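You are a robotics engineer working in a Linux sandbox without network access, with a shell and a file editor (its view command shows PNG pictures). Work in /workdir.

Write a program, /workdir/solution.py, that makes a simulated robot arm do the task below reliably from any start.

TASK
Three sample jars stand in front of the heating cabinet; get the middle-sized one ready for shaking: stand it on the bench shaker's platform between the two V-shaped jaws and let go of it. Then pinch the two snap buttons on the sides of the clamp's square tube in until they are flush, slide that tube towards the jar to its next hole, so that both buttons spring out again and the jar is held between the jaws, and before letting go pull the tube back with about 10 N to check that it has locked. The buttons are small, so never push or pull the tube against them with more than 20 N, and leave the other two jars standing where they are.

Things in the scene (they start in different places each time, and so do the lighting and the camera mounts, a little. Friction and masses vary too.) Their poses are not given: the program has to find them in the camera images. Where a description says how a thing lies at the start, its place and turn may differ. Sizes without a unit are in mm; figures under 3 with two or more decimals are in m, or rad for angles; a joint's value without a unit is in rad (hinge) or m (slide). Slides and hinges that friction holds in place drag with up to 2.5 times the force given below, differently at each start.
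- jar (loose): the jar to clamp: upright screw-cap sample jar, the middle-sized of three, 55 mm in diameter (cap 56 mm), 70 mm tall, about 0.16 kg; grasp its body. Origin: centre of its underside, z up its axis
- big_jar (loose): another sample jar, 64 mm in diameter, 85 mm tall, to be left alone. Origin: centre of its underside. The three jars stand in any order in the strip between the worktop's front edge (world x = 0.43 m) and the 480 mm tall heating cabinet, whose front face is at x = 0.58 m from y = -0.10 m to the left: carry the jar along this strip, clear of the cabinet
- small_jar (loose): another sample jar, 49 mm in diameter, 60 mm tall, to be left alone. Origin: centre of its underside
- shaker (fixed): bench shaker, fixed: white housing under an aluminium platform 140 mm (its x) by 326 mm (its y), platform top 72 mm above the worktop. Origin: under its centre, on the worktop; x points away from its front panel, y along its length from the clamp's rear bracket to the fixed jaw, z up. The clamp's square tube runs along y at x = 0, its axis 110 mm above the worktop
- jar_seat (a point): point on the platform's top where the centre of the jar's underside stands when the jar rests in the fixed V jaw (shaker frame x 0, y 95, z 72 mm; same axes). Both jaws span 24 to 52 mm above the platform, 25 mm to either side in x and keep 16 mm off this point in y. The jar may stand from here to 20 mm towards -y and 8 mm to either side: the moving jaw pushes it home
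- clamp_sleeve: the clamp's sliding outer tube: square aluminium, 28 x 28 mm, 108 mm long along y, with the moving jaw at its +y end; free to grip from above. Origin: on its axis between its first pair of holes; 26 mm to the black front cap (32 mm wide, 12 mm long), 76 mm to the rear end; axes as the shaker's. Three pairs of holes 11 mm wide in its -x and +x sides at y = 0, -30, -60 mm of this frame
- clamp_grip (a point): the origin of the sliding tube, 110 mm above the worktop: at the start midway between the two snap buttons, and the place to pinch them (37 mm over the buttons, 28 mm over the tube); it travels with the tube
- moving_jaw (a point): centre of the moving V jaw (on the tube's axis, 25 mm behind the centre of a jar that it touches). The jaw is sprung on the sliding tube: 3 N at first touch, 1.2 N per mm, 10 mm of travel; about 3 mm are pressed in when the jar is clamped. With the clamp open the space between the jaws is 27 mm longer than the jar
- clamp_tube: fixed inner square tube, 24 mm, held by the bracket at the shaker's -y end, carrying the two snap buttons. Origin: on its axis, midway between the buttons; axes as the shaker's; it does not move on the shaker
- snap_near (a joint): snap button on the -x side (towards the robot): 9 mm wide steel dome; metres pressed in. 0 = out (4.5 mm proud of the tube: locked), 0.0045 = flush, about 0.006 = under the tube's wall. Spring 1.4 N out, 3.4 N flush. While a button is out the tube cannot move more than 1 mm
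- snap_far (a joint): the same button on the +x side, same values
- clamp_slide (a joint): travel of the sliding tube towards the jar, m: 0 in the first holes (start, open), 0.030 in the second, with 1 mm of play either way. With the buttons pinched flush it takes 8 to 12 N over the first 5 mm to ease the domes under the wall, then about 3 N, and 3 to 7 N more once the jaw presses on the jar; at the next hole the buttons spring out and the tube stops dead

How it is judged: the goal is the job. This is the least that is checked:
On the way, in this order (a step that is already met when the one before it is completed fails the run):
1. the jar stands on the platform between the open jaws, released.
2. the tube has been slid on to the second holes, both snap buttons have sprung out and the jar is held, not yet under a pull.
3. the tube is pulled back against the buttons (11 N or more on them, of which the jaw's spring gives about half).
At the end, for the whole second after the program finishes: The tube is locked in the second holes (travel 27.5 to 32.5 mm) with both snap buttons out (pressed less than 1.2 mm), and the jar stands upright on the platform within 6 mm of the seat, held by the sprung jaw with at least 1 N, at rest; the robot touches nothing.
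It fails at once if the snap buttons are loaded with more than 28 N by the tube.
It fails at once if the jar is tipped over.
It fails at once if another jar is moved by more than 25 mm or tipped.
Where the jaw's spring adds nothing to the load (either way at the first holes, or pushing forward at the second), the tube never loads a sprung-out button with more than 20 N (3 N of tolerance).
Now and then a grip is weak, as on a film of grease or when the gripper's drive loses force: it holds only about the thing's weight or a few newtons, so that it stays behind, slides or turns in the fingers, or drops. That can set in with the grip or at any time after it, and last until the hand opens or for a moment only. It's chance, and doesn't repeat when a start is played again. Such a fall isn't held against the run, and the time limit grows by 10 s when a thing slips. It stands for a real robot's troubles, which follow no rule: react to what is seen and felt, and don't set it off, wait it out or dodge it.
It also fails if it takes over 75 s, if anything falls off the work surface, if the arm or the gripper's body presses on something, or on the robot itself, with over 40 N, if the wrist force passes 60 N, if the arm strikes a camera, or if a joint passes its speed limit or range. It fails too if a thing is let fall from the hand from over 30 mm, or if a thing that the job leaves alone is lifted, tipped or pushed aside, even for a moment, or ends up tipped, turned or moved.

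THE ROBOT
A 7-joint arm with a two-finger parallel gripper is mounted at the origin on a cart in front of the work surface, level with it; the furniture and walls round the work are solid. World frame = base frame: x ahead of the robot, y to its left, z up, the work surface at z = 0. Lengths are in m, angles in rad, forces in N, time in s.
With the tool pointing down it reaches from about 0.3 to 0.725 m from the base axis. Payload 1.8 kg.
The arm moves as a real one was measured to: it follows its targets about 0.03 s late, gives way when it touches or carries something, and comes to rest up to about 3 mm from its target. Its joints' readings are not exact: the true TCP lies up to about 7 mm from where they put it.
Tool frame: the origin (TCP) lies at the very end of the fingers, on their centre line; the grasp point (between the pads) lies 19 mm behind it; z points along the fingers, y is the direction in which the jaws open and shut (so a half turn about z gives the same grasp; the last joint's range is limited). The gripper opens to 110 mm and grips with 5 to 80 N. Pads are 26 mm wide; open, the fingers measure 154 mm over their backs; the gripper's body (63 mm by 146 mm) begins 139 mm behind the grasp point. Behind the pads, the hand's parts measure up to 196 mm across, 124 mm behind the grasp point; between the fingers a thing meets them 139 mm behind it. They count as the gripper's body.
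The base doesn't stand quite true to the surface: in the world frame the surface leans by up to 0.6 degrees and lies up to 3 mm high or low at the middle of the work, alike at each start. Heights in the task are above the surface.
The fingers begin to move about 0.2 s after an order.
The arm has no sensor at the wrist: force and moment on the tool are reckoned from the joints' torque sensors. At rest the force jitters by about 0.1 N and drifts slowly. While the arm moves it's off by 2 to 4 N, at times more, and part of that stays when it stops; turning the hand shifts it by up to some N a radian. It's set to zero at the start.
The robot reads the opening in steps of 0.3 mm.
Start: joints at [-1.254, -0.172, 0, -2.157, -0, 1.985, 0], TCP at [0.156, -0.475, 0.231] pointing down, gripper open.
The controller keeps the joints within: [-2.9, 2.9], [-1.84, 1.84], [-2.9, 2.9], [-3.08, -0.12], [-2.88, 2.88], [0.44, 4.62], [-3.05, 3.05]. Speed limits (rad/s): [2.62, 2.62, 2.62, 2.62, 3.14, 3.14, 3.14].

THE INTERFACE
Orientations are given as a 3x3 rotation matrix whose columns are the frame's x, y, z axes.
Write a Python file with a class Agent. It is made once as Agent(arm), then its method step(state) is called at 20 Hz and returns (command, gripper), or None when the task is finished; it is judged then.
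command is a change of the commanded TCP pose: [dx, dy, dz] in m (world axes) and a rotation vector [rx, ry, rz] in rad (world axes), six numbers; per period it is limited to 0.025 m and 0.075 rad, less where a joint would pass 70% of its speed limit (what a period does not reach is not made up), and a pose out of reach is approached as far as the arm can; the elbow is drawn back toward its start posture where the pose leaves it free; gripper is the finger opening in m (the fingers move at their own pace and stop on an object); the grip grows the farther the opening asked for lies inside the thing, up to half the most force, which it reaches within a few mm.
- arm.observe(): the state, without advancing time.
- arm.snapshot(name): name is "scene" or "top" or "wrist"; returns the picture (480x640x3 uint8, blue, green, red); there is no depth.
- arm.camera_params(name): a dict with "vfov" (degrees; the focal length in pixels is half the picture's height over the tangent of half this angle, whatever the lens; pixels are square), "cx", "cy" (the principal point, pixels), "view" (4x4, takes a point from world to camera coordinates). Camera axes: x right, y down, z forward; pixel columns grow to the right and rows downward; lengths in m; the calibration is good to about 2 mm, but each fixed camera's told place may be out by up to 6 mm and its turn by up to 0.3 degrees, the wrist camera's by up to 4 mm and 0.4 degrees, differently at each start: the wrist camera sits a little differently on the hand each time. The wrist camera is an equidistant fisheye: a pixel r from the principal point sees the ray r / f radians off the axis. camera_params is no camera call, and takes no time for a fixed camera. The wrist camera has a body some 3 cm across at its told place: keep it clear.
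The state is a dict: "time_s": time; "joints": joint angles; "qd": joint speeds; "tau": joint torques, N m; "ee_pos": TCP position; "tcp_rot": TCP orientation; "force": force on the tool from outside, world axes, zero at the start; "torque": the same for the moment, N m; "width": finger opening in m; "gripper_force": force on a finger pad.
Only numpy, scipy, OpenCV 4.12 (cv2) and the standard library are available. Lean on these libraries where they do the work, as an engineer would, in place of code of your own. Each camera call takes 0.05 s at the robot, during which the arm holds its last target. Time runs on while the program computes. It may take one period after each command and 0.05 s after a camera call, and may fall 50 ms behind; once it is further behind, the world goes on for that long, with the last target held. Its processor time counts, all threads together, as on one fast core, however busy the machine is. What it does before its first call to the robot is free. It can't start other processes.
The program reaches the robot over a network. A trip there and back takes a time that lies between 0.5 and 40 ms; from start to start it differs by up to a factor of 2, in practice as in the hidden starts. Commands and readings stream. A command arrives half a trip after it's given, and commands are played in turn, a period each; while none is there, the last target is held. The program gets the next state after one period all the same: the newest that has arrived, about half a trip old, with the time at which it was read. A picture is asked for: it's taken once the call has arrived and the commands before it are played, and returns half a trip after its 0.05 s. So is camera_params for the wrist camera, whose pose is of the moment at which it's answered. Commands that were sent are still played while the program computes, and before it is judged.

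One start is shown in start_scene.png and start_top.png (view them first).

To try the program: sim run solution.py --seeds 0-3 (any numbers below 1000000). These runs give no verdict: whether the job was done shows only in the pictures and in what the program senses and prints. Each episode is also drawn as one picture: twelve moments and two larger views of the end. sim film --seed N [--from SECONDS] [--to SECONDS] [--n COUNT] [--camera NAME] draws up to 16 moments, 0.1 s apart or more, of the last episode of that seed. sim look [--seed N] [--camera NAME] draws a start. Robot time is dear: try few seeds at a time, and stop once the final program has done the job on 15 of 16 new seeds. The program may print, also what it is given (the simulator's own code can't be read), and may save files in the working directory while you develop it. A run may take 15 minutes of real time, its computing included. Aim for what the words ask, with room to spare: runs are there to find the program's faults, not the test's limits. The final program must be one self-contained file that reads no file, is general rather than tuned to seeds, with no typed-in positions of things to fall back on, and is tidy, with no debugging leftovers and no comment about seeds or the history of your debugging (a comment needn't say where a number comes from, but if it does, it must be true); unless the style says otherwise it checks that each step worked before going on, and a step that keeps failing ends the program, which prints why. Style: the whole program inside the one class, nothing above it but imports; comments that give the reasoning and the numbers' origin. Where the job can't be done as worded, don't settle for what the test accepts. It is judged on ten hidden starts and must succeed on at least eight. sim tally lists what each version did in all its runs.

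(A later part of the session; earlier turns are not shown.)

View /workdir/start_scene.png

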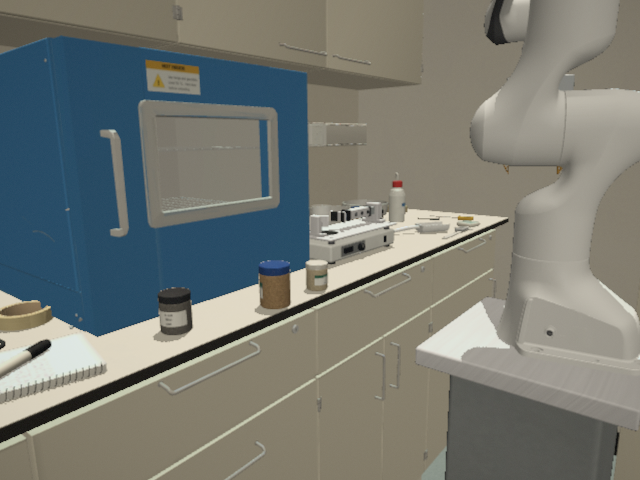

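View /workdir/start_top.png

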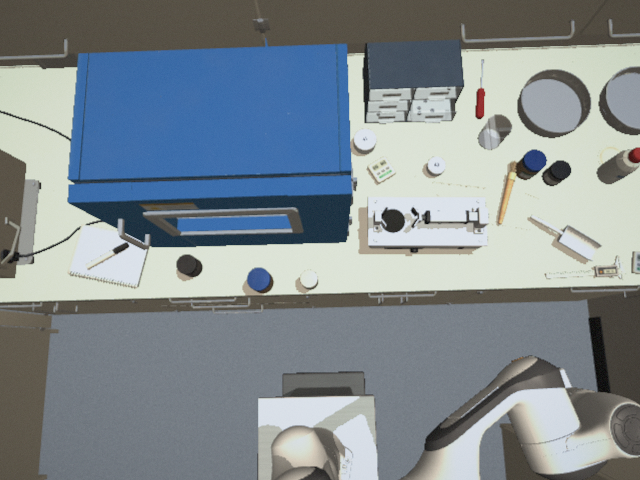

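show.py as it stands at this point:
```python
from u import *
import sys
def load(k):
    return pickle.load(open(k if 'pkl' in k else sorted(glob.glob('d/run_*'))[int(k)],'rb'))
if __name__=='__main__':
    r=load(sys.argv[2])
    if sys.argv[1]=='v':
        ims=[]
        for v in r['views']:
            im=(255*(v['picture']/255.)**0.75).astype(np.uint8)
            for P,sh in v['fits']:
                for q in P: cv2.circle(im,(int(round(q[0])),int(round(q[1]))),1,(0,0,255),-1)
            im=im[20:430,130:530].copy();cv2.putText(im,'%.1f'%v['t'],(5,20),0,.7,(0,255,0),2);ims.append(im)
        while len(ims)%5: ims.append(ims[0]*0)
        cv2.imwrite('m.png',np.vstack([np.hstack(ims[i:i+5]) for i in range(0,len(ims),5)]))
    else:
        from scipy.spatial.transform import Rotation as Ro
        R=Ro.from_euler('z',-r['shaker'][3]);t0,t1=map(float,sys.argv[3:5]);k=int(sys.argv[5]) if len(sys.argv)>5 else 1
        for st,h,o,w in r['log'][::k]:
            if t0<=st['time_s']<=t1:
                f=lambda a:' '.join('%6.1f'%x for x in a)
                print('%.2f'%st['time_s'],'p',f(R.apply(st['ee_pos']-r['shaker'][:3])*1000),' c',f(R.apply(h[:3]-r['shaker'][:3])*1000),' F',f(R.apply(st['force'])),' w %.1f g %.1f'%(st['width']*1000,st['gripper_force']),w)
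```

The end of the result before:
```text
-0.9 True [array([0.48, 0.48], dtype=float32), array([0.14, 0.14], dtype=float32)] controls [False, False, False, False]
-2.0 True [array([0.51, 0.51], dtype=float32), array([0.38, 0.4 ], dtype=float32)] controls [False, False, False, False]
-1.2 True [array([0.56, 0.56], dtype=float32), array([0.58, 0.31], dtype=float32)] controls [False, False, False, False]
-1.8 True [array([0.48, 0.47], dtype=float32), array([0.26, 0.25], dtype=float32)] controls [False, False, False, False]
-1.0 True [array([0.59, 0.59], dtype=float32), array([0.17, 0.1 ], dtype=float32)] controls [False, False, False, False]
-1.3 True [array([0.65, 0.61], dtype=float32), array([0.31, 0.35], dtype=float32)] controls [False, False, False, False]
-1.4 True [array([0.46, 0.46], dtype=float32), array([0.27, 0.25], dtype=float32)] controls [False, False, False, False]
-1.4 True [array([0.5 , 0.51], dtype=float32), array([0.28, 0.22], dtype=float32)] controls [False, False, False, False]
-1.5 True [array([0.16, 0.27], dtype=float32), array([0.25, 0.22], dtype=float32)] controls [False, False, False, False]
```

```bash
cd /workdir; cat > inj.py <<'E'

Logged = Agent
class Agent(Logged):
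    def step(s, st):
        if not hasattr(s,'F'): s.F=[dict(f) for f in FAULTS]
        act=[f for f in s.F if f.get('on')]
        if act and act[0]['hide']: st=dict(st,gripper_force=40.0,width=act[0]['hide'])
        r=super().step(st)
        if r is None: return r
        for f in s.F:
            if f.get('done'): continue
            if 'on' not in f:
                if f['at'] in s.where() and s.opening<0.05:
                    f.setdefault('t',st['time_s'])
                    if st['time_s']>=f['t']+f['after']: f['on']=True; print('  INJECT',f,st['time_s'])
            elif s.opening>0.05: f['on']=False; f['done']=True
            if f.get('on'): r=(r[0],f['w'])
            break
        return r
E
mk(){ (cat solution.py wrap.py; echo "FAULTS=$2"; cat inj.py) > $1.py; }
mk fa "[dict(at='pick_jar/move',after=0,w=0.058,hide=0.0524),dict(at='slide_tube',after=0.2,w=0.0277,hide=0.026),dict(at='pull_tube',after=0.8,w=0.0277,hide=0.026)]"
mk fb "[dict(at='carry_jar/move',after=1.1,w=0.061,hide=0),dict(at='slide_tube',after=1.5,w=0.0277,hide=0)]"
sim run fa.py --seeds 106; sim run fb.py --seeds 3
```

```text
seed 106: ran (52.12 s, 1.01 s of it while the program computed)
  peaks (forces smoothed over 0.04 s; joint_speed as a share of its limit): {'wrist_N': 11.65, 'joint_speed': 0.52}
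  printed:
      shaker [ 0.5349 -0.3992  0.0012 -0.021 ] [ 3.8 -3.2  1.2 -1. ] share 0.94 mount [-0.3  1.4 -0.3]
      jars {'middle': [0.492, 0.109, 0.0], 'big': [0.498, 0.28, 0.0], 'small': [0.482, -0.006, 0.0]} yaw 0
      9.2 jar [2.8 6.7 1. ] share [1.0]
         held [ -1.6   0.3 -36.6] t 12.1 g 40.0 share 0.79
      INJECT {'at': 'pick_jar/move', 'after': 0, 'w': 0.058, 'hide': 0.0524, 't': 12.05, 'on': True} 12.05
         held [ -2.4  -0.1 -49.5] t 13.0 g 40.0 share 1.00
    The grip on the jar is weak; putting it back to grasp it anew.
         held [ -2.4  -0.1 -49.3] t 13.0 g 40.0 share 1.00
      14.6 set down, jar underside err [ -2.5  -0.  -10.9]
      jars {'middle': [0.492, 0.109, 0.0], 'big': [0.498, 0.28, 0.0], 'small': [0.482, -0.006, 0.0]} yaw 0
      16.7 jar [2.7 7.1 0.7] share [1.0]
         held [ -1.2   0.3 -36.5] t 19.5 g 40.0 share 0.79
         held [ -1.2   0.3 -36.3] t 20.5 g 40.0 share 0.80
         held [ -1.3  -0.  -36.3] t 23.2 g 40.0 share 0.76
         held [ -0.7  -1.1 -35.6] t 25.8 g 40.0 share 0.68
      28.5 set down, jar underside err [-0.2  0.3 -0.1]
      30.4 jar [-0.2  1.1  0. ] share [0.27, 0.74]
      INJECT {'at': 'slide_tube', 'after': 0.2, 'w': 0.0277, 'hide': 0.026, 't': 33.25, 'on': True} 33.4917
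      34.7 slide False peak1 12.6 drag 6.5 end 12.4 at 9.5
         zero after 0.3
      35.8 travel 1.4 share 1.00
    The tube is not locked and tested (1 mm); gripping it anew.
      41.0 slide True peak1 12.7 drag 5.7 end 10.0 at 31.3
      INJECT {'at': 'pull_tube', 'after': 0.8, 'w': 0.0277, 'hide': 0.026, 't': 40.9833, 'on': True} 41.825
      42.4 pull False -8.2 at 25.0, lag -8.9
         zero after -0.8
      43.3 travel 29.6 share 1.00
    The tube is not locked and tested (30 mm); gripping it anew.
      46.0 slide True peak1 0.0 drag 5.7 end 9.1 at 32.2
      47.7 pull True -11.0 at 29.5, lag -10.0
         zero after -0.7
      48.6 travel 29.3 share 1.00
      buttons True
      50.6 jar [-0.7 13.3  0. ] share [0.4, 0.62]
    The jar is clamped and the lock has held the pull.
      weak []
    saved d/run_1799223788826.pkl t=50.6
seed 106 drawn, picture: /workdir/pics/film_14_106.png
1 run
seed 3: ran (28.33 s, 1.8 s of it while the program computed)
  peaks (forces smoothed over 0.04 s; joint_speed as a share of its limit): {'wrist_N': 5.91, 'joint_speed': 0.38}
  printed:
      shaker [ 0.5532 -0.3188 -0.0014  0.0284] [  1.4  -0.9  -1.4 -11.6] share 1.00 mount [-0.7  1.9 -1.7]
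      jars {'middle': [0.495, 0.26, 0.0], 'big': [0.482, 0.114, 0.0], 'small': [0.5, 0.016, 0.0]} yaw 0
      10.1 jar [ 4.2  6.2 -1.6] share [1.0]
         held [ -1.4   0.1 -35.5] t 13.7 g 11.4 share 0.89
    The grip on the jar is weak; putting it back to grasp it anew.
         held [ -1.3   0.2 -35.3] t 13.7 g 11.4 share 0.89
      15.3 set down, jar underside err [-1.1  0.4 -9.7]
      jars {'middle': [0.495, 0.26, 0.0], 'big': [0.482, 0.114, 0.0], 'small': [0.5, 0.016, 0.0]} yaw 0
      17.4 jar [ 4.3  6.9 -1.4] share [1.0]
         held [ -0.5   0.3 -35.6] t 20.2 g 40.1 share 0.82
         held [ -0.6   0.2 -35.5] t 21.2 g 29.8 share 0.82
      INJECT {'at': 'carry_jar/move', 'after': 1.1, 'w': 0.061, 'hide': 0, 't': 22.3833, 'on': True} 23.4833
    The jar is not in or under the hand; looking for it.
    Traceback (most recent call last):
      File "/workdir/fb.py", line 740, in step
        try: r=super().step(st)
               ~~~~~~~~~~~~^^^^
      File "/workdir/fb.py", line 68, in step
        return next(self.job), self.opening
               ~~~~^^^^^^^^^^
      File "/workdir/fb.py", line 719, in run
        yield from self.load_clamp()
      File "/workdir/fb.py", line 589, in load_clamp
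        self.jars["middle"] = yield from self.find_jar()
                              ^^^^^^^^^^^^^^^^^^^^^^^^^^
      File "/workdir/fb.py", line 576, in find_jar
        return self.survey_jar(self.look("top"), "middle", poses[np.hypot(x, y - self.SEAT_Y) > 0.03])
               ~~~~~~~~~~~~~~~^^^^^^^^^^^^^^^^^^^^^^^^^^^^^^^^^^^^^^^^^^^^^^^^^^^^^^^^^^^^^^^^^^^^^^^^
      File "/workdir/fb.py", line 272, in survey_jar
        jar, score = self.search(view, outline, poses, 0.3, colour, full)
                     ~~~~~~~~~~~^^^^^^^^^^^^^^^^^^^^^^^^^^^^^^^^^^^^^^^^^
      File "/workdir/fb.py", line 200, in search
        scores = (self.sample(steps, points) * normals).sum(2).mean(1)
                  ~~~~~~~~~~~^^^^^^^^^^^^^^^
      File "/workdir/fb.py", line 176, in sample
        return cv2.remap(channel, pixels.astype(np.float32), None, cv2.INTER_LINEAR,
               ~~~~~~~~~^^^^^^^^^^^^^^^^^^^^^^^^^^^^^^^^^^^^^^^^^^^^^^^^^^^^^^^^^^^^
    cv2.error: OpenCV(4.12.0) /io/opencv/modules/imgproc/src/imgwarp.cpp:1713: error: (-215:Assertion failed) dst.cols < SHRT_MAX && dst.rows < SHRT_MAX && src.cols < SHRT_MAX && src.rows < SHRT_MAX in function 'remap'
    
    
      weak [(13.5, 13.4), (13.9, 11.4), (14.2, 11.4), (14.3, 11.4), (14.6, 11.4), (20.4, 29.8), (20.6, 29.8), (20.8, 29.8), (21.0, 29.8), (21.2, 29.8), (21.5, 29.8), (21.7, 29.8), (21.9, 29.8), (22.1, 29.8), (22.3, 29.8), (22.5, 29.8), (22.7, 29.8), (22.9, 29.8), (23.1, 29.8), (23.3, 29.8), (23.5, 29.8), (23.7, 29.8)]
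    saved d/run_1799223895081.pkl t=26.4
seed 3 drawn, picture: /workdir/pics/film_15_3.png
1 run
```

```bash
cd /workdir; wc -l solution.py; sim film --seed 3 --from 23.3 --to 24.8 --n 12 --camera scene; python3 show.py l -1 20.0 24.2 2
```

```text
726 solution.py
picture: /workdir/pics/part_0_3.png
20.01 p  -32.5  586.9   17.7  c  -32.3  586.8   17.6  F   -1.7   -0.8    1.5  w 54.4 g 1.6 load_clamp/pick_jar/set_fingers:
20.11 p  -32.4  586.9   17.8  c  -32.3  586.8   17.6  F   -2.3    0.2   -0.5  w 52.0 g 40.0 load_clamp/pick_jar/set_fingers:
20.21 p  -32.4  586.9   17.8  c  -32.3  586.8   17.7  F   -2.4   -0.0   -0.2  w 52.0 g 40.1 load_clamp/pick_jar/move:
20.42 p  -32.4  586.9   17.8  c  -32.3  586.8   18.1  F   -2.5    0.1   -0.9  w 52.7 g 29.8 load_clamp/pick_jar/move:
20.52 p  -32.4  586.9   17.8  c  -32.3  586.8   19.5  F   -2.5    0.1   -1.1  w 52.7 g 29.8 load_clamp/pick_jar/move:
20.62 p  -32.4  587.0   17.9  c  -32.3  586.8   21.8  F   -2.0   -0.2   -2.3  w 52.7 g 29.8 load_clamp/pick_jar/move:
20.72 p  -32.0  587.6   19.4  c  -32.3  586.8   24.6  F   -2.8   -0.2   -3.2  w 52.7 g 29.8 load_clamp/pick_jar/move:
20.82 p  -31.7  587.5   22.8  c  -32.3  586.8   27.5  F   -2.2   -0.4   -4.8  w 52.7 g 29.8 load_clamp/pick_jar/move:
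20.92 p  -31.6  587.3   26.4  c  -32.3  586.8   29.8  F   -1.1    0.0   -4.8  w 52.7 g 29.8 load_clamp/pick_jar/move:
21.02 p  -31.6  587.3   28.9  c  -32.3  586.8   31.2  F   -1.5    0.6   -4.9  w 52.7 g 29.8 load_clamp/pick_jar/move:
21.12 p  -31.8  587.3   29.9  c  -32.3  586.8   31.6  F   -2.1   -0.0   -4.8  w 52.7 g 29.8 load_clamp/pick_jar/move:
21.22 p  -31.8  587.3   30.3  c  -32.3  586.8   31.8  F   -2.0   -0.4   -4.4  w 52.7 g 29.8 load_clamp/pick_jar/move:
21.43 p  -31.9  587.4   30.3  c  -32.3  586.8   35.1  F   -1.8   -0.5   -4.6  w 52.7 g 29.8 load_clamp/pick_jar/move:
21.53 p  -31.8  587.4   31.9  c  -32.3  586.8   45.0  F   -1.7   -0.4   -6.0  w 52.7 g 29.8 load_clamp/pick_jar/move:
21.63 p  -31.1  587.3   40.0  c  -32.3  586.8   62.1  F   -1.5   -0.1   -7.2  w 52.7 g 29.8 load_clamp/pick_jar/move:
21.73 p  -30.3  587.2   57.8  c  -32.3  586.8   84.7  F   -0.8    0.5   -6.6  w 52.7 g 29.8 load_clamp/pick_jar/move:
21.83 p  -30.2  587.5   82.7  c  -32.3  586.8  109.5  F   -2.1   -0.1   -4.8  w 52.7 g 29.8 load_clamp/pick_jar/move:
21.93 p  -30.5  587.4  109.2  c  -32.3  586.8  132.8  F   -2.1   -0.4   -4.5  w 52.7 g 29.8 load_clamp/pick_jar/move:
22.03 p  -30.8  586.9  133.4  c  -32.3  586.8  151.4  F   -1.5   -0.2   -4.0  w 52.7 g 29.8 load_clamp/pick_jar/move:
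22.13 p  -31.0  586.6  152.5  c  -32.3  586.8  163.0  F   -1.5   -0.8   -2.8  w 52.7 g 29.8 load_clamp/pick_jar/move:
22.23 p  -31.4  586.7  164.3  c  -32.3  586.8  167.5  F   -1.6   -0.5   -2.7  w 52.7 g 29.8 load_clamp/pick_jar/move:
22.33 p  -31.8  586.7  168.1  c  -32.3  586.8  167.9  F   -1.3    0.8   -3.0  w 52.7 g 29.8 load_clamp/pick_jar/move:
22.43 p  -32.4  586.6  167.4  c  -32.4  586.6  167.9  F   -1.9    0.7   -3.9  w 52.7 g 29.8 load_clamp/carry_jar/move:
22.53 p  -32.7  586.4  167.0  c  -32.5  584.8  167.9  F   -1.5    0.0   -3.8  w 52.7 g 29.8 load_clamp/carry_jar/move:
22.63 p  -32.4  585.6  166.8  c  -32.8  580.5  167.9  F   -1.5    0.8   -3.1  w 52.7 g 29.8 load_clamp/carry_jar/move:
22.73 p  -32.3  581.8  166.2  c  -33.3  572.8  167.9  F   -1.1    2.0   -2.9  w 52.7 g 29.8 load_clamp/carry_jar/move:
22.83 p  -32.6  574.3  166.2  c  -34.0  561.3  167.9  F   -2.1    2.6   -3.7  w 52.7 g 29.8 load_clamp/carry_jar/move:
22.93 p  -33.4  562.5  166.7  c  -35.1  545.9  167.9  F   -0.4    1.8   -3.6  w 52.7 g 29.8 load_clamp/carry_jar/move:
23.03 p  -34.3  546.7  166.8  c  -36.3  526.7  167.9  F   -1.2    2.0   -2.2  w 52.7 g 29.8 load_clamp/carry_jar/move:
23.13 p  -35.4  527.4  166.7  c  -37.8  504.1  167.9  F   -2.2    3.2   -3.1  w 52.7 g 29.8 load_clamp/carry_jar/move:
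23.23 p  -36.9  504.4  166.7  c  -39.5  478.6  167.9  F   -1.8    2.6   -2.8  w 52.7 g 29.8 load_clamp/carry_jar/move:
23.33 p  -38.7  478.5  166.8  c  -41.3  450.9  167.9  F   -1.7    1.4   -2.8  w 52.7 g 29.8 load_clamp/carry_jar/move:
23.43 p  -40.7  450.4  166.9  c  -43.3  421.7  167.9  F   -2.4    1.7   -3.3  w 52.7 g 29.8 load_clamp/carry_jar/move:
23.53 p  -42.9  420.8  166.9  c  -45.3  391.8  167.9  F   -1.9    1.4   -4.1  w 52.7 g 29.8 load_clamp/carry_jar/move:
23.63 p  -45.0  390.7  166.9  c  -47.2  362.1  167.9  F   -1.9    1.5   -2.5  w 52.7 g 29.8 load_clamp/carry_jar/move:
23.73 p  -46.5  360.9  167.0  c  -49.1  333.6  167.9  F   -2.7    1.9   -1.7  w 55.1 g 0.1 load_clamp/carry_jar/move:
23.83 p  -47.8  332.6  167.9  c  -49.1  333.6  167.9  F   -1.7   -2.0    0.1  w 60.4 g 0.0 load_clamp/set_fingers/wait:
23.93 p  -49.0  323.1  168.7  c  -49.1  333.6  167.9  F   -1.6   -4.1   -1.1  w 61.1 g 0.0 load_clamp/set_fingers/wait:
24.03 p  -49.2  335.0  168.9  c  -49.1  333.6  167.9  F   -1.2   -0.5   -1.3  w 63.9 g 0.0 load_clamp/set_fingers/wait:
24.13 p  -49.5  338.6  168.1  c  -49.1  333.6  167.9  F   -1.6    1.1   -1.9  w 70.1 g 0.0 load_clamp/set_fingers:
```

View /workdir/pics/part_0_3.png

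```bash
cd /workdir; cat solution.py
```

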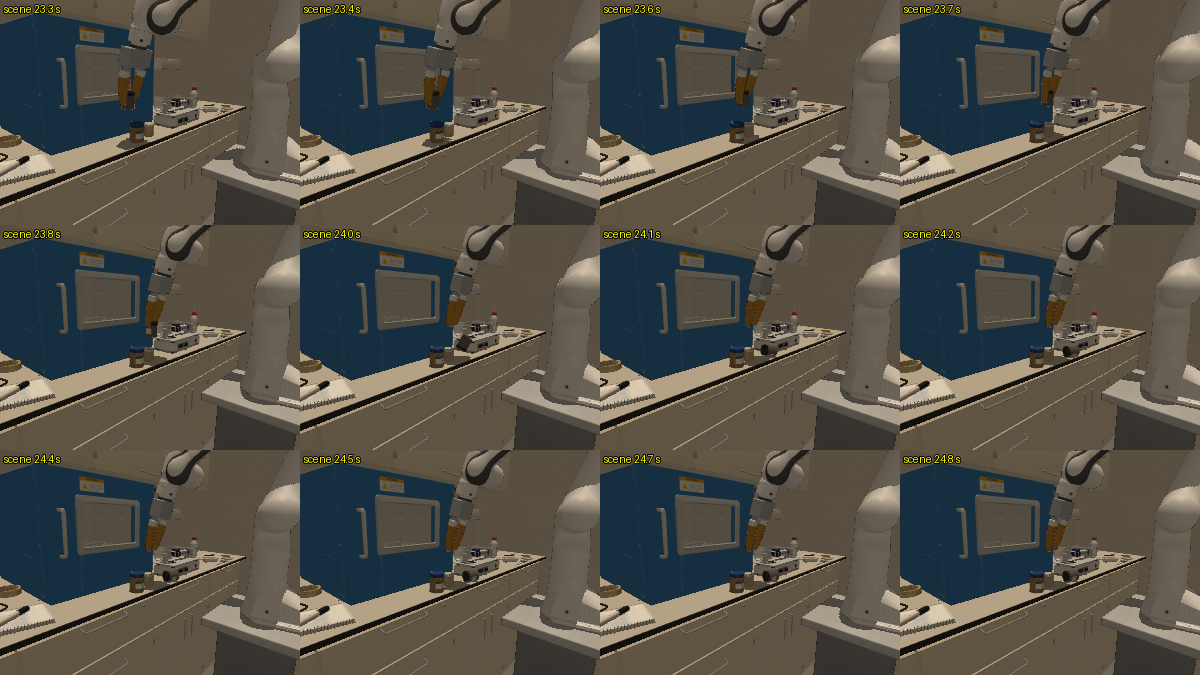

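```text
import cv2
import numpy as np
from scipy.optimize import least_squares
from scipy.spatial.transform import Rotation


class Agent:
    """Stands the middle-sized jar in the shaker's clamp, locks the clamp and tests the lock.

    The job is one generator that yields a command per period. Things are found by laying
    their outlines over the pictures: roughly with the top camera, then exactly with the wrist
    camera. A thing's pose is (x, y, z, yaw); the hand's is (x, y, z, yaw, tilt) of the TCP.
    Lengths are in m. Numbers marked "task" are from the task's text.
    """

    PERIOD = 0.05
    GRASP_DEPTH = 0.019     # task: the grasp point lies this far behind the TCP
    PAD_HALF = 0.013        # task: pads are 26 mm wide
    OPEN = 0.110

    # The caps' radius and height (task; a cap is 1 mm wider than its jar) and their colour.
    JARS = {"middle": (0.028, 0.070, "black"), "big": (0.0325, 0.085, "blue"),
            "small": (0.025, 0.060, "white")}
    JAR_WIDTH = 0.055

    # Shaker frame. Task: platform, seat, tube's axis and width, travel to the second holes.
    PLATFORM_Z = 0.072
    SEAT_Y = 0.095
    TUBE_Z = 0.110
    TUBE_WIDTH = 0.028
    TRAVEL = 0.030
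    BUTTONS_Y = -0.025      # measured in wrist pictures
    PLACE_Y = 0.083         # the jaws leave the jar 27 mm; this is near the middle of that

    # The hand leans back by this while it handles the jar. That keeps the wrist camera and
    # the gripper's body off the cabinet, which is as little as 65 mm behind a jar's centre.
    TILT = np.radians(15)
    GRASP_Z = 0.036         # pads on the jar's body, fingertips 14 mm over the worktop
    JAR_OPENING = 0.071     # 8 mm to spare on either side of the jar
    CARRY_Z = 0.150         # jar's underside: clears the big jar (85) and the jaws (124 mm)
    CLEAR_Z = 0.172         # fingertips 30 mm over a jar that stands on the platform
    CORNER = (0.49, -0.16)  # in line with the strip and past the cabinet: room to turn the hand
    TUBE_OPENING = 0.058    # 10 mm to spare on either side of the buttons
    SQUEEZE = 0.012         # an opening this far inside a thing gives the full grip

    STIFFNESS = 1000.0      # N/m by which the arm gives way along the tube (measured)
    MAX_PUSH = 18.5         # N; task: never more than 20 N against the buttons
    PULL = 11.0             # N; task: about 10 N, and 1 N for the doubt in the reading
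    USUAL_DRAG = 6.5        # N read while a tube with the task's 3 N slides and pushes the jar
    TRIES = 4

    class Failed(Exception):
        """A step keeps failing; the text says why."""

    class Lost(Exception):
        """The jar is neither in the hand nor under it."""

    def __init__(self, arm):
        self.arm = arm
        self.opening = self.OPEN
        self.camera_error = {"top": np.zeros(3), "wrist": np.zeros(3)}  # in the camera's axes
        self.drag = self.USUAL_DRAG
        self.job = self.run()

    def step(self, state):
        self.state = state
        try:
            return next(self.job), self.opening
        except StopIteration:
            return None
        except self.Failed as why:
            print("Stopped:", why)
            return None

    # ---------------------------------------------------------------- geometry

    @staticmethod
    def place(points, poses):
        """Points of a thing's frame in the world, for one pose or for an array of poses."""
        poses = np.asarray(poses, float)[..., None, :]
        x, y, z = np.moveaxis(np.asarray(points, float), -1, 0)
        c, s = np.cos(poses[..., 3]), np.sin(poses[..., 3])
        turned = np.broadcast_arrays(c * x - s * y, s * x + c * y, z)
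        return np.stack(turned, -1) + poses[..., :3]

    def on_shaker(self, x, y, z):
        return self.place([[x, y, z]], self.shaker)[0]

    def in_shaker(self, points):
        return Rotation.from_euler("z", -self.shaker[3]).apply(points - self.shaker[:3])

    @staticmethod
    def hand_rotation(yaw, tilt):
        """Fingers down, the camera's side facing yaw, the hand leaning away from that side."""
        return Rotation.from_euler("ZYX", [yaw, -tilt, np.pi])

    def hand_at(self, grasp_point, yaw, tilt):
        """The hand's pose that puts the point between the pads on grasp_point."""
        tcp = grasp_point + self.hand_rotation(yaw, tilt).apply([0, 0, self.GRASP_DEPTH])
        return np.r_[tcp, yaw, tilt]

    def grasp_point(self):
        return self.state["ee_pos"] - self.GRASP_DEPTH * self.state["tcp_rot"][:, 2]

    # ---------------------------------------------------------------- outlines
    # An outline is an array of edge points, each with the normal that points from the dark
    # side to the light one: shape (n, 2, 3).

    @staticmethod
    def arc(radius, z, y=0.0, start=0.0, span=2 * np.pi, n=40):
        angle = start + span * (np.arange(n) + 0.5) / n
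        normal = np.c_[np.cos(angle), np.sin(angle), np.zeros(n)]
        return np.stack([radius * normal + [0, y, z], normal], 1)

    @staticmethod
    def edge_pair(a, b, z, n):
        """The edge from a to b, dark on its left, and its mirror image in x; given in mm."""
        along = np.subtract(b, a) / np.linalg.norm(np.subtract(b, a))
        points = np.c_[np.linspace(a, b, n), np.full(n, z)] / 1000
        edge = np.stack([points, np.tile([along[1], -along[0], 0], (n, 1))], 1)
        return np.concatenate([edge, edge * [-1, 1, 1]])

    def mat_outline(self):
        """The round black mat at the seat (measured), less the part under the fixed jaw."""
        return self.arc(0.0333, self.PLATFORM_Z, self.SEAT_Y, np.radians(170), np.radians(200), 30)

    def cap_outline(self):
        """Rear edge and sides of the tube's black front cap, at no travel (measured)."""
        return np.concatenate([self.edge_pair((2, 3.0), (12, 3.0), 126, 5),
                               self.edge_pair((15.5, 5), (15.5, 12), 126, 4)])

    def tube_outline(self):
        """The front cap and the black collar at the tube's rear end (measured)."""
        return np.concatenate([self.cap_outline(),
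                               self.edge_pair((12, -94.8), (2, -94.8), 125, 4),
                               self.edge_pair((2, -101.2), (12, -101.2), 125, 4),
                               self.edge_pair((15.2, -100), (15.2, -96), 125, 3)])

    def rim(self, view, jar):
        """The part of the middle jar's cap that is not seen against the jar's dark body.
        In pictures its top measures 0.8 mm less in radius than the cap."""
        radius, height, _ = self.JARS["middle"]
        rim = self.arc(radius - 0.0008, height, n=60)
        camera = np.linalg.inv(view["view"])[:3, 3]
        return rim[((camera - jar[:3] - rim[:, 0]) * rim[:, 1]).sum(1) < 0]

    # ---------------------------------------------------------------- vision

    def look(self, name):
        """A picture with its camera's parameters."""
        view = dict(self.arm.camera_params(name), fisheye=name == "wrist")
        view["view"] = np.array(view["view"])
        view["view"][:3, 3] += self.camera_error[name]
        view["picture"] = cv2.GaussianBlur(self.arm.snapshot(name).astype(np.float32), (0, 0), 0.7)
        return view

    @staticmethod
    def shade(view, colour="black"):
        """The picture as one channel in which the colour is low. On a log scale an edge is
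        as strong in a shadow as in the light; the offset keeps the noise in black down."""
        blue, _, red = cv2.split(np.log(view["picture"] + 20))
        if colour == "black":   # neither bright nor coloured
            return np.maximum(blue, red) + 0.7 * abs(blue - red)
        return {"white": -blue, "blue": red - blue, "orange": blue - red}[colour]

    @staticmethod
    def project(view, points):
        x, y, z = np.moveaxis(points @ view["view"][:3, :3].T + view["view"][:3, 3], -1, 0)
        focal = 240 / np.tan(np.radians(view["vfov"]) / 2)
        off_axis = np.hypot(x, y) + 1e-9
        scale = focal * np.arctan2(off_axis, z) / off_axis if view["fisheye"] else focal / z
        return np.stack([view["cx"] + scale * x, view["cy"] + scale * y], -1)

    @staticmethod
    def sample(channel, pixels):
        return cv2.remap(channel, pixels.astype(np.float32), None, cv2.INTER_LINEAR,
                         borderMode=cv2.BORDER_REPLICATE)

    @staticmethod
    def grid(centre, reach, step):
        """Poses on a grid round centre; reach and step are given for x, y, z and yaw."""
        axes = [c + s * np.arange(-round(r / s), round(r / s) + 1) if r else [c]
                for c, r, s in zip(centre, reach, step)]
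        return np.stack(np.meshgrid(*axes), -1).reshape(-1, 4)

    def edge_pixels(self, view, outline, poses):
        """Where the outline's points fall in the picture, and their unit normals there."""
        points, ahead = (self.project(view, self.place(outline[:, 0] + d * outline[:, 1], poses))
                         for d in (0.0, 0.001))
        return points, (ahead - points) / np.linalg.norm(ahead - points, axis=-1, keepdims=True)

    def search(self, view, outline, poses, blur, colour="black", full=0.7):
        """The pose at which the picture's gradients agree best with the outline's normals, and
        the score (1 at best). A step counts only up to the height `full`, so a whole outline
        beats a strong part of one. blur (pixels) must bridge the spacing of the poses."""
        channel = cv2.GaussianBlur(self.shade(view, colour), (0, 0), blur)
        steps = np.dstack(np.gradient(channel)[::-1]) * np.float32(np.hypot(blur, 1) * 2.5)
        steps /= np.maximum(np.linalg.norm(steps, axis=2, keepdims=True), full)
        points, normals = self.edge_pixels(view, outline, poses)
        scores = (self.sample(steps, points) * normals).sum(2).mean(1)
        return poses[scores.argmax()], scores.max()

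    def refine(self, view, outline, pose, spread, colour="black", step=0.3):
        """Fits the outline to the edges near it. spread says how far each of the pose's numbers
        may be out. Returns the pose and the share of the outline that lies on an edge at least
        `step` high."""
        channel, guess = self.shade(view, colour), np.array(pose, float)
        pose, change, spread = guess, np.zeros(4), np.array(spread, float)

        def pixels(at):
            return self.project(view, self.place(outline[:, 0], at))

        for reach in (4.0, 2.5, 2.0):   # pixels
            start, normal = self.edge_pixels(view, outline, pose)
            offsets = np.arange(-reach, reach + 0.01, 0.25)
            scan = start[:, None] + offsets[:, None] * normal[:, None]
            rise = (self.sample(channel, scan + 1.5 * normal[:, None])
                    - self.sample(channel, scan - 1.5 * normal[:, None]))
            edge = start + offsets[rise.argmax(1), None] * normal
            seen = rise.max(1) > step

            def misfit(change):
                off = ((pixels(guess + change * spread) - edge) * normal).sum(1)
                return np.r_[off[seen] / 0.5, change]

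            change = least_squares(misfit, change, loss="soft_l1").x
            pose = guess + change * spread
        off = np.abs(((pixels(pose) - edge) * normal).sum(1))
        return pose, np.mean(seen & (off < 1.2))

    def calibrate_wrist_camera(self):
        """The camera may sit 4 mm and 0.4 degrees off its told pose (task). The orange
        fingertips are at a known place in its picture; where they appear gives the error."""
        view = self.look("wrist")
        tool = np.eye(4)
        tool[:3, :3], tool[:3, 3] = self.state["tcp_rot"], self.state["ee_pos"]
        # A frame at the TCP whose x is the direction of opening and whose y is the tool's x.
        view["view"] = view["view"] @ tool @ np.array(
            [[0, 1, 0, 0], [1, 0, 0, 0], [0, 0, -1, 0], [0, 0, 0, 1]])
        half = self.state["width"] * 500 + 0.5
        # Each tip's inner edge, and the first of the finger's flank as the camera sees it.
        tips = np.concatenate([self.edge_pair((half, 9), (half, -9), 0, 10),
                               self.edge_pair((half + 14, 9.0), (half + 3, 12.4), 0, 10)])
        poses = self.grid([0, 0, 0, 0], [0.009, 0.009, 0, 0], [0.001] * 4)
        pose, _ = self.search(view, tips, poses, 1.5, "orange", 0.4)
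        pose, share = self.refine(view, tips, pose, [0.005, 0.005, 0.002, 0], "orange", 0.1)
        if share < 0.6:
            raise self.Failed("the fingertips are not to be seen in the wrist picture")
        self.camera_error["wrist"] = view["view"][:3, :3] @ pose[:3]

    def survey_shaker(self, view):
        """The shaker to about a centimetre: first its mat, then the way the tube points."""
        to_seat = [[0, self.SEAT_Y, 0], [0, 0, 0]]
        mat = self.mat_outline() - to_seat
        # The mat is looked for within the arm's reach to the right of the cabinet.
        seat, _ = self.search(view, mat, self.grid(
            [0.58, -0.28, 0, 0], [0.12, 0.15, 0, 0], [0.003] * 4), 1.0)
        outline = np.concatenate([mat, self.tube_outline() - to_seat])
        seat, score = self.search(view, outline, self.grid(
            seat, [0.006, 0.006, 0, 0.6], [0.002, 0.002, 1, 0.01]), 0.5, full=0.5)
        if score < 0.5:
            raise self.Failed("the shaker is not to be seen from above")
        return np.r_[self.place([[0, -self.SEAT_Y, 0]], seat)[0], seat[3]]

    def survey_jar(self, view, name, poses):
        """One jar, by its cap's size and colour, among the given poses."""
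        radius, height, colour = self.JARS[name]
        # The white cap is barely lighter than the worktop: what shows is the faint shading
        # 2 mm inside its rim.
        inset, full = (0.002, 0.05) if colour == "white" else (0, 0.6)
        outline = self.arc(radius - inset, height, n=32)
        jar, score = self.search(view, outline, poses, 0.3, colour, full)
        if score < 0.45:
            raise self.Failed(f"the {name} jar is not to be seen standing upright")
        if name == "middle":
            near = self.grid(jar, [0.016, 0.016, 0, 0], [0.001] * 4)
            jar, _ = self.search(view, self.rim(view, jar), near, 0.3)
        return jar

    def survey_jars(self, view):
        """The three jars in the strip between the worktop's edge and the cabinet (task)."""
        poses = self.grid([0.50, 0.15, 0, 0], [0.06, 0.28, 0, 0], [0.002] * 4)
        jars = {}
        for name, (radius, _, _) in self.JARS.items():
            jars[name] = self.survey_jar(view, name, poses)
            poses = poses[np.linalg.norm(poses - jars[name], axis=1) > 2 * radius]
        return jars

    def see_jar(self, view, guess, reach, height_reach, least):
        """The upright middle jar near guess in a wrist picture, or None if less than the share
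        `least` of its rim is found. The cap's apparent size gives its height."""
        poses = self.grid(guess, [reach, reach, height_reach, 0], [0.002, 0.002, 0.005, 1])
        jar, _ = self.search(view, self.rim(view, guess), poses, 2.0)
< truncated lines 294-439 >
...ints[:, :2] - self.jars[name][:2], axis=1) - radius
            gaps.append(np.maximum(aside, points[:, 2] - height))
        x, y, z = self.in_shaker(points).T
        # The platform, the fixed jaw, and the moving jaw with its tube: half width, ends, top.
        for half, rear, front, top in ((0.07, -0.163, 0.163, self.PLATFORM_Z),
                                       (0.025, 0.111, 0.163, 0.13), (0.025, -0.163, 0.052, 0.13)):
            gaps.append(np.max([abs(x) - half, rear - y, y - front, z - top], axis=0))
        return np.min(gaps)

    def grasp_yaw(self):
        """The turn of the hand that leaves it room at the jar."""
        # Corners of the fingers' backs in the tool frame: 22 mm thick at the pads and 43 mm
        # at their roots, 143 mm behind the TCP; then the gripper's body (task).
        behind = np.linspace(0, 0.143, 15)
        backs = self.JAR_OPENING / 2 + np.interp(behind, [0.038, 0.143], [0.022, 0.043])
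        corners = [[x, side * y, -z] for x in (-self.PAD_HALF, 0, self.PAD_HALF)
                   for side in (-1, 1) for y, z in zip(backs, behind)]
        corners += [[x, y, -0.158] for x in (-0.0315, 0.0315) for y in (-0.073, 0.073)]
        grasp = self.jars["middle"][:3] + [0, 0, self.GRASP_Z]
        yaws = np.radians(np.arange(-60, 111 if grasp[1] < -0.15 else 61, 5))
        gaps = np.array([self.clearance(self.hand_at(grasp, yaw, self.TILT)[:3]
                                        + self.hand_rotation(yaw, self.TILT).apply(corners))
                         for yaw in yaws])
        # The fingers taper, so these corners overstate them by some millimetres.
        if gaps.max() < -0.005:
            raise self.Failed("there is no room for the fingers at the jar")
        return yaws[np.argmax(np.minimum(gaps, 0.018) - 0.002 * abs(yaws))]

    def mind_jar(self):
        if not self.holds(self.JAR_WIDTH):
            raise self.Lost

    def jar_in_hand(self, expected):
        """From the grasp point to the held jar's underside; `expected` if it cannot be seen."""
        self.mind_jar()
        view = self.look("wrist")
        grasp = self.grasp_point()
        # The jar can slide some 50 mm down before it leaves the pads.
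        jar = self.see_jar(view, np.r_[grasp + expected - [0, 0, 0.02], 0], 0.012, 0.03, 0.5)
        return expected if jar is None else jar[:3] - grasp

    def pick_jar(self):
        """Grasps the jar and lifts it. Returns where it sits in the hand, or None if it is
        still standing."""
        jar, yaw = self.jars["middle"], self.grasp_yaw()
        self.opening = self.JAR_OPENING
        # From here the fingertips clear the big jar and the camera looks straight down on the cap.
        over = self.hand_at(jar[:3] + [0, 0, 0.125], yaw, self.TILT)
        if jar[1] < -0.07:
            over[2] = max(over[2], self.CLEAR_Z)
        if self.hand[1] < self.CORNER[1] < jar[1]:
            yield from self.move(np.r_[self.CORNER, self.CLEAR_Z, yaw, self.TILT], over)
        else:
            yield from self.move(over)
        yield from self.settle()
        jar = self.see_jar(self.look("wrist"), jar, 0.028, 0.005, 0.55)
        if jar is None:
            raise self.Lost
        grasp = self.hand_at(jar[:3] + [0, 0, self.GRASP_Z], yaw, self.TILT)
        yield from self.move(grasp + [0, 0, 0.07, 0, 0])
        if not (yield from self.lower(grasp)):
            return None
        yield from self.settle()
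        yield from self.set_fingers(self.JAR_WIDTH - self.SQUEEZE)

        def weak():
            return not self.grips_firmly(self.JAR_WIDTH)

        # A short lift shows whether the jar comes along, while it has nowhere to fall.
        held = self.jar_in_hand(np.array([0, 0, -self.GRASP_Z]))
        if (yield from self.move(grasp + [0, 0, 0.014, 0, 0], stop=weak)):
            lifted = self.jar_in_hand(held)
            if np.linalg.norm(lifted - held) < 0.005:
                top = self.raised(self.CARRY_Z - lifted[2] - self.GRASP_DEPTH)
                if (yield from self.move(top, speed=0.25, stop=weak)):
                    return lifted
        print("The grip on the jar is weak; putting it back to grasp it anew.")
        yield from self.set_jar_down(jar[:3], held)
        yield from self.move(self.raised(over[2]))
        return None

    def set_jar_down(self, spot, held):
        """Lowers the jar onto the spot under it until it is felt to stand, and lets go."""
        for _ in range(self.TRIES):
            held = self.jar_in_hand(held)
            down = self.hand_at(spot - held, *self.hand[3:])
            if self.hand[2] > down[2] + 0.015:
                if np.linalg.norm(down[:2] - self.hand[:2]) > 0.002:
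                    yield from self.move(np.r_[down[:2], self.hand[2:]], stop=self.mind_jar)
                if not (yield from self.lower(down + [0, 0, 0.012, 0, 0], self.mind_jar)):
                    continue
            free = yield from self.wait(0.15, self.up_force)
            # A jar that slides in the fingers is not felt; then the depth ends the descent.
            while self.hand[2] > down[2] - 0.01 and self.up_force() - free < 4:
                self.mind_jar()
                yield self.shift([0, 0, -0.0008])
            yield from self.set_fingers(self.JAR_OPENING)
            return
        raise self.Failed("the jar cannot be set down: something is under it")

    def carry_jar(self, held):
        """Carries the jar along the strip and over the shaker, and stands it between the jaws."""
        # A halt in the strip short of the shaker, to see whether the jar still clears the jaws.
        halt = max(self.on_shaker(0, 0.21, 0)[1], -0.13)
        if self.hand[1] > halt + 0.02:
            pose = np.r_[self.CORNER[0], halt, self.hand[2], 0.4, self.TILT]
            yield from self.move(pose, speed=0.3, stop=self.mind_jar)
        held = self.jar_in_hand(held)
        over = self.hand_at(self.on_shaker(0, self.PLACE_Y, self.CARRY_Z) - held,
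                            self.shaker[3] + np.pi / 2, self.TILT)
        way = [self.raised(over[2])] if over[2] > self.hand[2] + 0.008 else []
        if self.hand[1] > self.CORNER[1]:
            way.append(np.r_[self.CORNER, over[2], 0.8, self.TILT])
        yield from self.move(*way, over, speed=0.25, stop=self.mind_jar)
        yield from self.settle()
        yield from self.set_jar_down(self.on_shaker(0, self.PLACE_Y, self.PLATFORM_Z), held)

    def jar_in_clamp(self):
        """The jar if it stands upright on or near the mat, else None."""
        # Seen from the side, the black cap stands out from the black mat under the jar.
        yield from self.view_clamp(-0.06)
        view = self.look("wrist")
        _, bare = self.refine(view, self.mat_outline(), self.shaker, [0.002, 0.002, 0, 0])
        spot = np.r_[self.on_shaker(0, self.PLACE_Y, self.PLATFORM_Z), 0]
        return self.see_jar(view, spot, 0.03, 0, 0.4) if bare < 0.8 else None

    def find_jar(self):
        """Looks where the jar stands after it has left the hand."""
        if self.hand[1] < self.CORNER[1]:
            jar = yield from self.jar_in_clamp()
            if jar is not None:
                return jar
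        # The arm draws back over its cart, out of the top camera's way.
        yield from self.move(self.raised(), np.array([0.33, -0.25, 0.22, 0, self.TILT]))
        poses = self.grid([0.54, -0.02, 0, 0], [0.10, 0.44, 0, 0], [0.002] * 4)
        x, y, _ = self.in_shaker(poses[:, :3]).T
        poses[(abs(x) < 0.07) & (abs(y) < 0.163), 2] = self.PLATFORM_Z
        return self.survey_jar(self.look("top"), "middle", poses[np.hypot(x, y - self.SEAT_Y) > 0.03])

    def load_clamp(self):
        """Gets the jar to stand, released, between the open jaws."""
        for _ in range(self.TRIES):
            try:
                held = yield from self.pick_jar()
                if held is None:
                    continue
                yield from self.carry_jar(held)
            except self.Lost:
                print("The jar is not in or under the hand; looking for it.")
                yield from self.set_fingers(self.JAR_OPENING)
            self.jars["middle"] = yield from self.find_jar()
            x, y, z = self.in_shaker(self.jars["middle"][:3])
            # Task: up to 8 mm to either side, and from the seat to 20 mm short of it.
            if abs(x) < 0.008 and -0.02 < y - self.SEAT_Y < 0.003 and z > self.PLATFORM_Z / 2:
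                return
        raise self.Failed("the jar could not be stood between the jaws")

    # ---------------------------------------------------------------- the clamp

    def tube_axis(self):
        return self.on_shaker(0, 1, 0) - self.shaker[:3]

    def load(self):
        """The hand's force along the tube, with an offset. Joint friction puts the reading
        out by about 2 N, so it is averaged with what the arm's give tells."""
        give = self.hand[:3] - self.state["ee_pos"]
        return (self.STIFFNESS * give - self.state["force"]) @ self.tube_axis() / 2

    def push_force(self):
        """The hand's push on the tube towards the jar; a pull is negative."""
        return self.load() - self.no_load

    def hand_travel(self):
        return self.in_shaker(self.state["ee_pos"])[1] - self.BUTTONS_Y

    def press(self, force, pace):
        """One period of steering the push to `force`, at no more than `pace` m/s. Making up a
        quarter of the difference each period does not overshoot."""
        step = 0.25 * (force - self.push_force()) / self.STIFFNESS
        return self.shift(np.clip(step, -pace * self.PERIOD, pace * self.PERIOD) * self.tube_axis())

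    def pinch_tube(self, travel):
        """Grips the tube at its first holes, which at no travel presses the buttons flush."""
        self.opening = self.TUBE_OPENING
        grip = self.hand_at(self.on_shaker(0, self.BUTTONS_Y + travel, self.TUBE_Z + 0.002),
                            self.shaker[3] + np.pi / 2, 0)
        if self.hand[2] > grip[2] + 0.02:
            yield from self.move(grip + [0, 0, 0.06, 0, 0])
            if not (yield from self.lower(grip)):
                return False
        else:
            yield from self.move(grip)
        yield from self.settle()
        # The force reading shifts by many newtons as the hand turns, so it is zeroed here.
        self.no_load = yield from self.wait(0.2, self.load)
        yield from self.set_fingers(self.TUBE_WIDTH - self.SQUEEZE)
        return self.grips_firmly(self.TUBE_WIDTH)

    def slip(self):
        """How far the hand is ahead of the tube's first holes."""
        return self.hand_travel() - self.see_tube(self.look("wrist"))[1]

    def slide_tube(self):
        """Pushes the tube to the dead stop of the second holes; returns whether it got there."""
        slip = self.slip()
        checked, drag, stalled = self.hand_travel(), [], 0
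        for _ in range(round(8 / self.PERIOD)):
            travel, force = self.hand_travel() - slip, self.push_force()
            if not self.grips_firmly(self.TUBE_WIDTH):
                return False
            if 0.016 < travel < 0.025:
                drag.append(force)
                self.drag = np.median(drag)
            stalled = stalled + 1 if force > self.MAX_PUSH - 1 else 0
            # The stop is at 31 mm, and the pads yield a little on top of that.
            arrived = travel > self.TRAVEL + 0.0015 or stalled > 6
            if arrived or self.hand_travel() > checked + 0.009:
                checked = self.hand_travel()
                if abs(self.slip() - slip) > 0.003:
                    return False
            if arrived:
                return travel > self.TRAVEL - 0.0015
            yield self.press(self.MAX_PUSH, 0.016)
        return False

    def pull_tube(self):
        """Pulls the tube back for half a second; returns whether the lock and the grip held."""
        # What the tube drags with beyond the usual never reaches the buttons, so it is added.
        pull = self.PULL + np.clip(self.drag - self.USUAL_DRAG, 0, 3)
        start, held = self.hand_travel(), 0
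        for _ in range(round(5 / self.PERIOD)):
            # The holes' play of 2 mm and the pads' give allow about 4 mm.
            if start - self.hand_travel() > 0.006 or not self.grips_firmly(self.TUBE_WIDTH):
                return False
            held += -self.push_force() > pull - 0.5
            if held * self.PERIOD > 0.5:
                return True
            yield self.press(-pull, 0.025)
        return False

    def release_tube(self):
        """Takes the load off the arm first, so that it does not spring away, then opens."""
        for _ in range(round(2 / self.PERIOD)):
            if abs(self.push_force()) < 1.5:
                break
            yield self.press(0, 0.04)
        yield from self.set_fingers(self.TUBE_OPENING)

    def lock_clamp(self):
        """Slides the tube to its second holes and tests the lock with a pull. Returns whether
        both buttons are then seen to be out."""
        travel = 0.0
        for _ in range(self.TRIES + 1):
            locked = False
            if (yield from self.pinch_tube(travel)):
                if (yield from self.slide_tube()):
                    locked = yield from self.pull_tube()
            if self.opening < self.TUBE_WIDTH:
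                yield from self.release_tube()
            view = self.look("wrist")
            aside, travel = self.see_tube(view)
            if locked and abs(travel - self.TRAVEL) < 0.003:
                return self.see_buttons_out(view, aside)
            print(f"The tube is not locked and tested ({travel * 1000:.0f} mm); gripping it anew.")
        raise self.Failed("the clamp could not be locked and tested")

    # ---------------------------------------------------------------- the job

    def run(self):
        rotation = self.state["tcp_rot"]
        self.hand = np.r_[self.state["ee_pos"], np.arctan2(rotation[1, 0], rotation[0, 0]), 0]
        self.calibrate_wrist_camera()
        top = self.look("top")
        self.shaker = self.survey_shaker(top)
        yield from self.view_clamp()
        roughly, self.shaker = self.shaker, self.see_shaker()
        # The top camera is out by much the same for the jars as it was for the shaker.
        self.camera_error["top"] = top["view"][:3, :2] @ (roughly - self.shaker)[:2]
        top["view"][:3, 3] += self.camera_error["top"]
        self.jars = self.survey_jars(top)
        yield from self.load_clamp()
        buttons_out = yield from self.lock_clamp()
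        jar = yield from self.jar_in_clamp()
        if not buttons_out:
            raise self.Failed("the lock held the pull, but a button is not seen to be out")
        if jar is None or np.linalg.norm((jar[:3] - self.on_shaker(0, self.SEAT_Y, 0))[:2]) > 0.006:
            raise self.Failed("the clamp is locked, but the jar is not seen upright in its seat")
        print("The jar is clamped and the lock has held the pull.")
```

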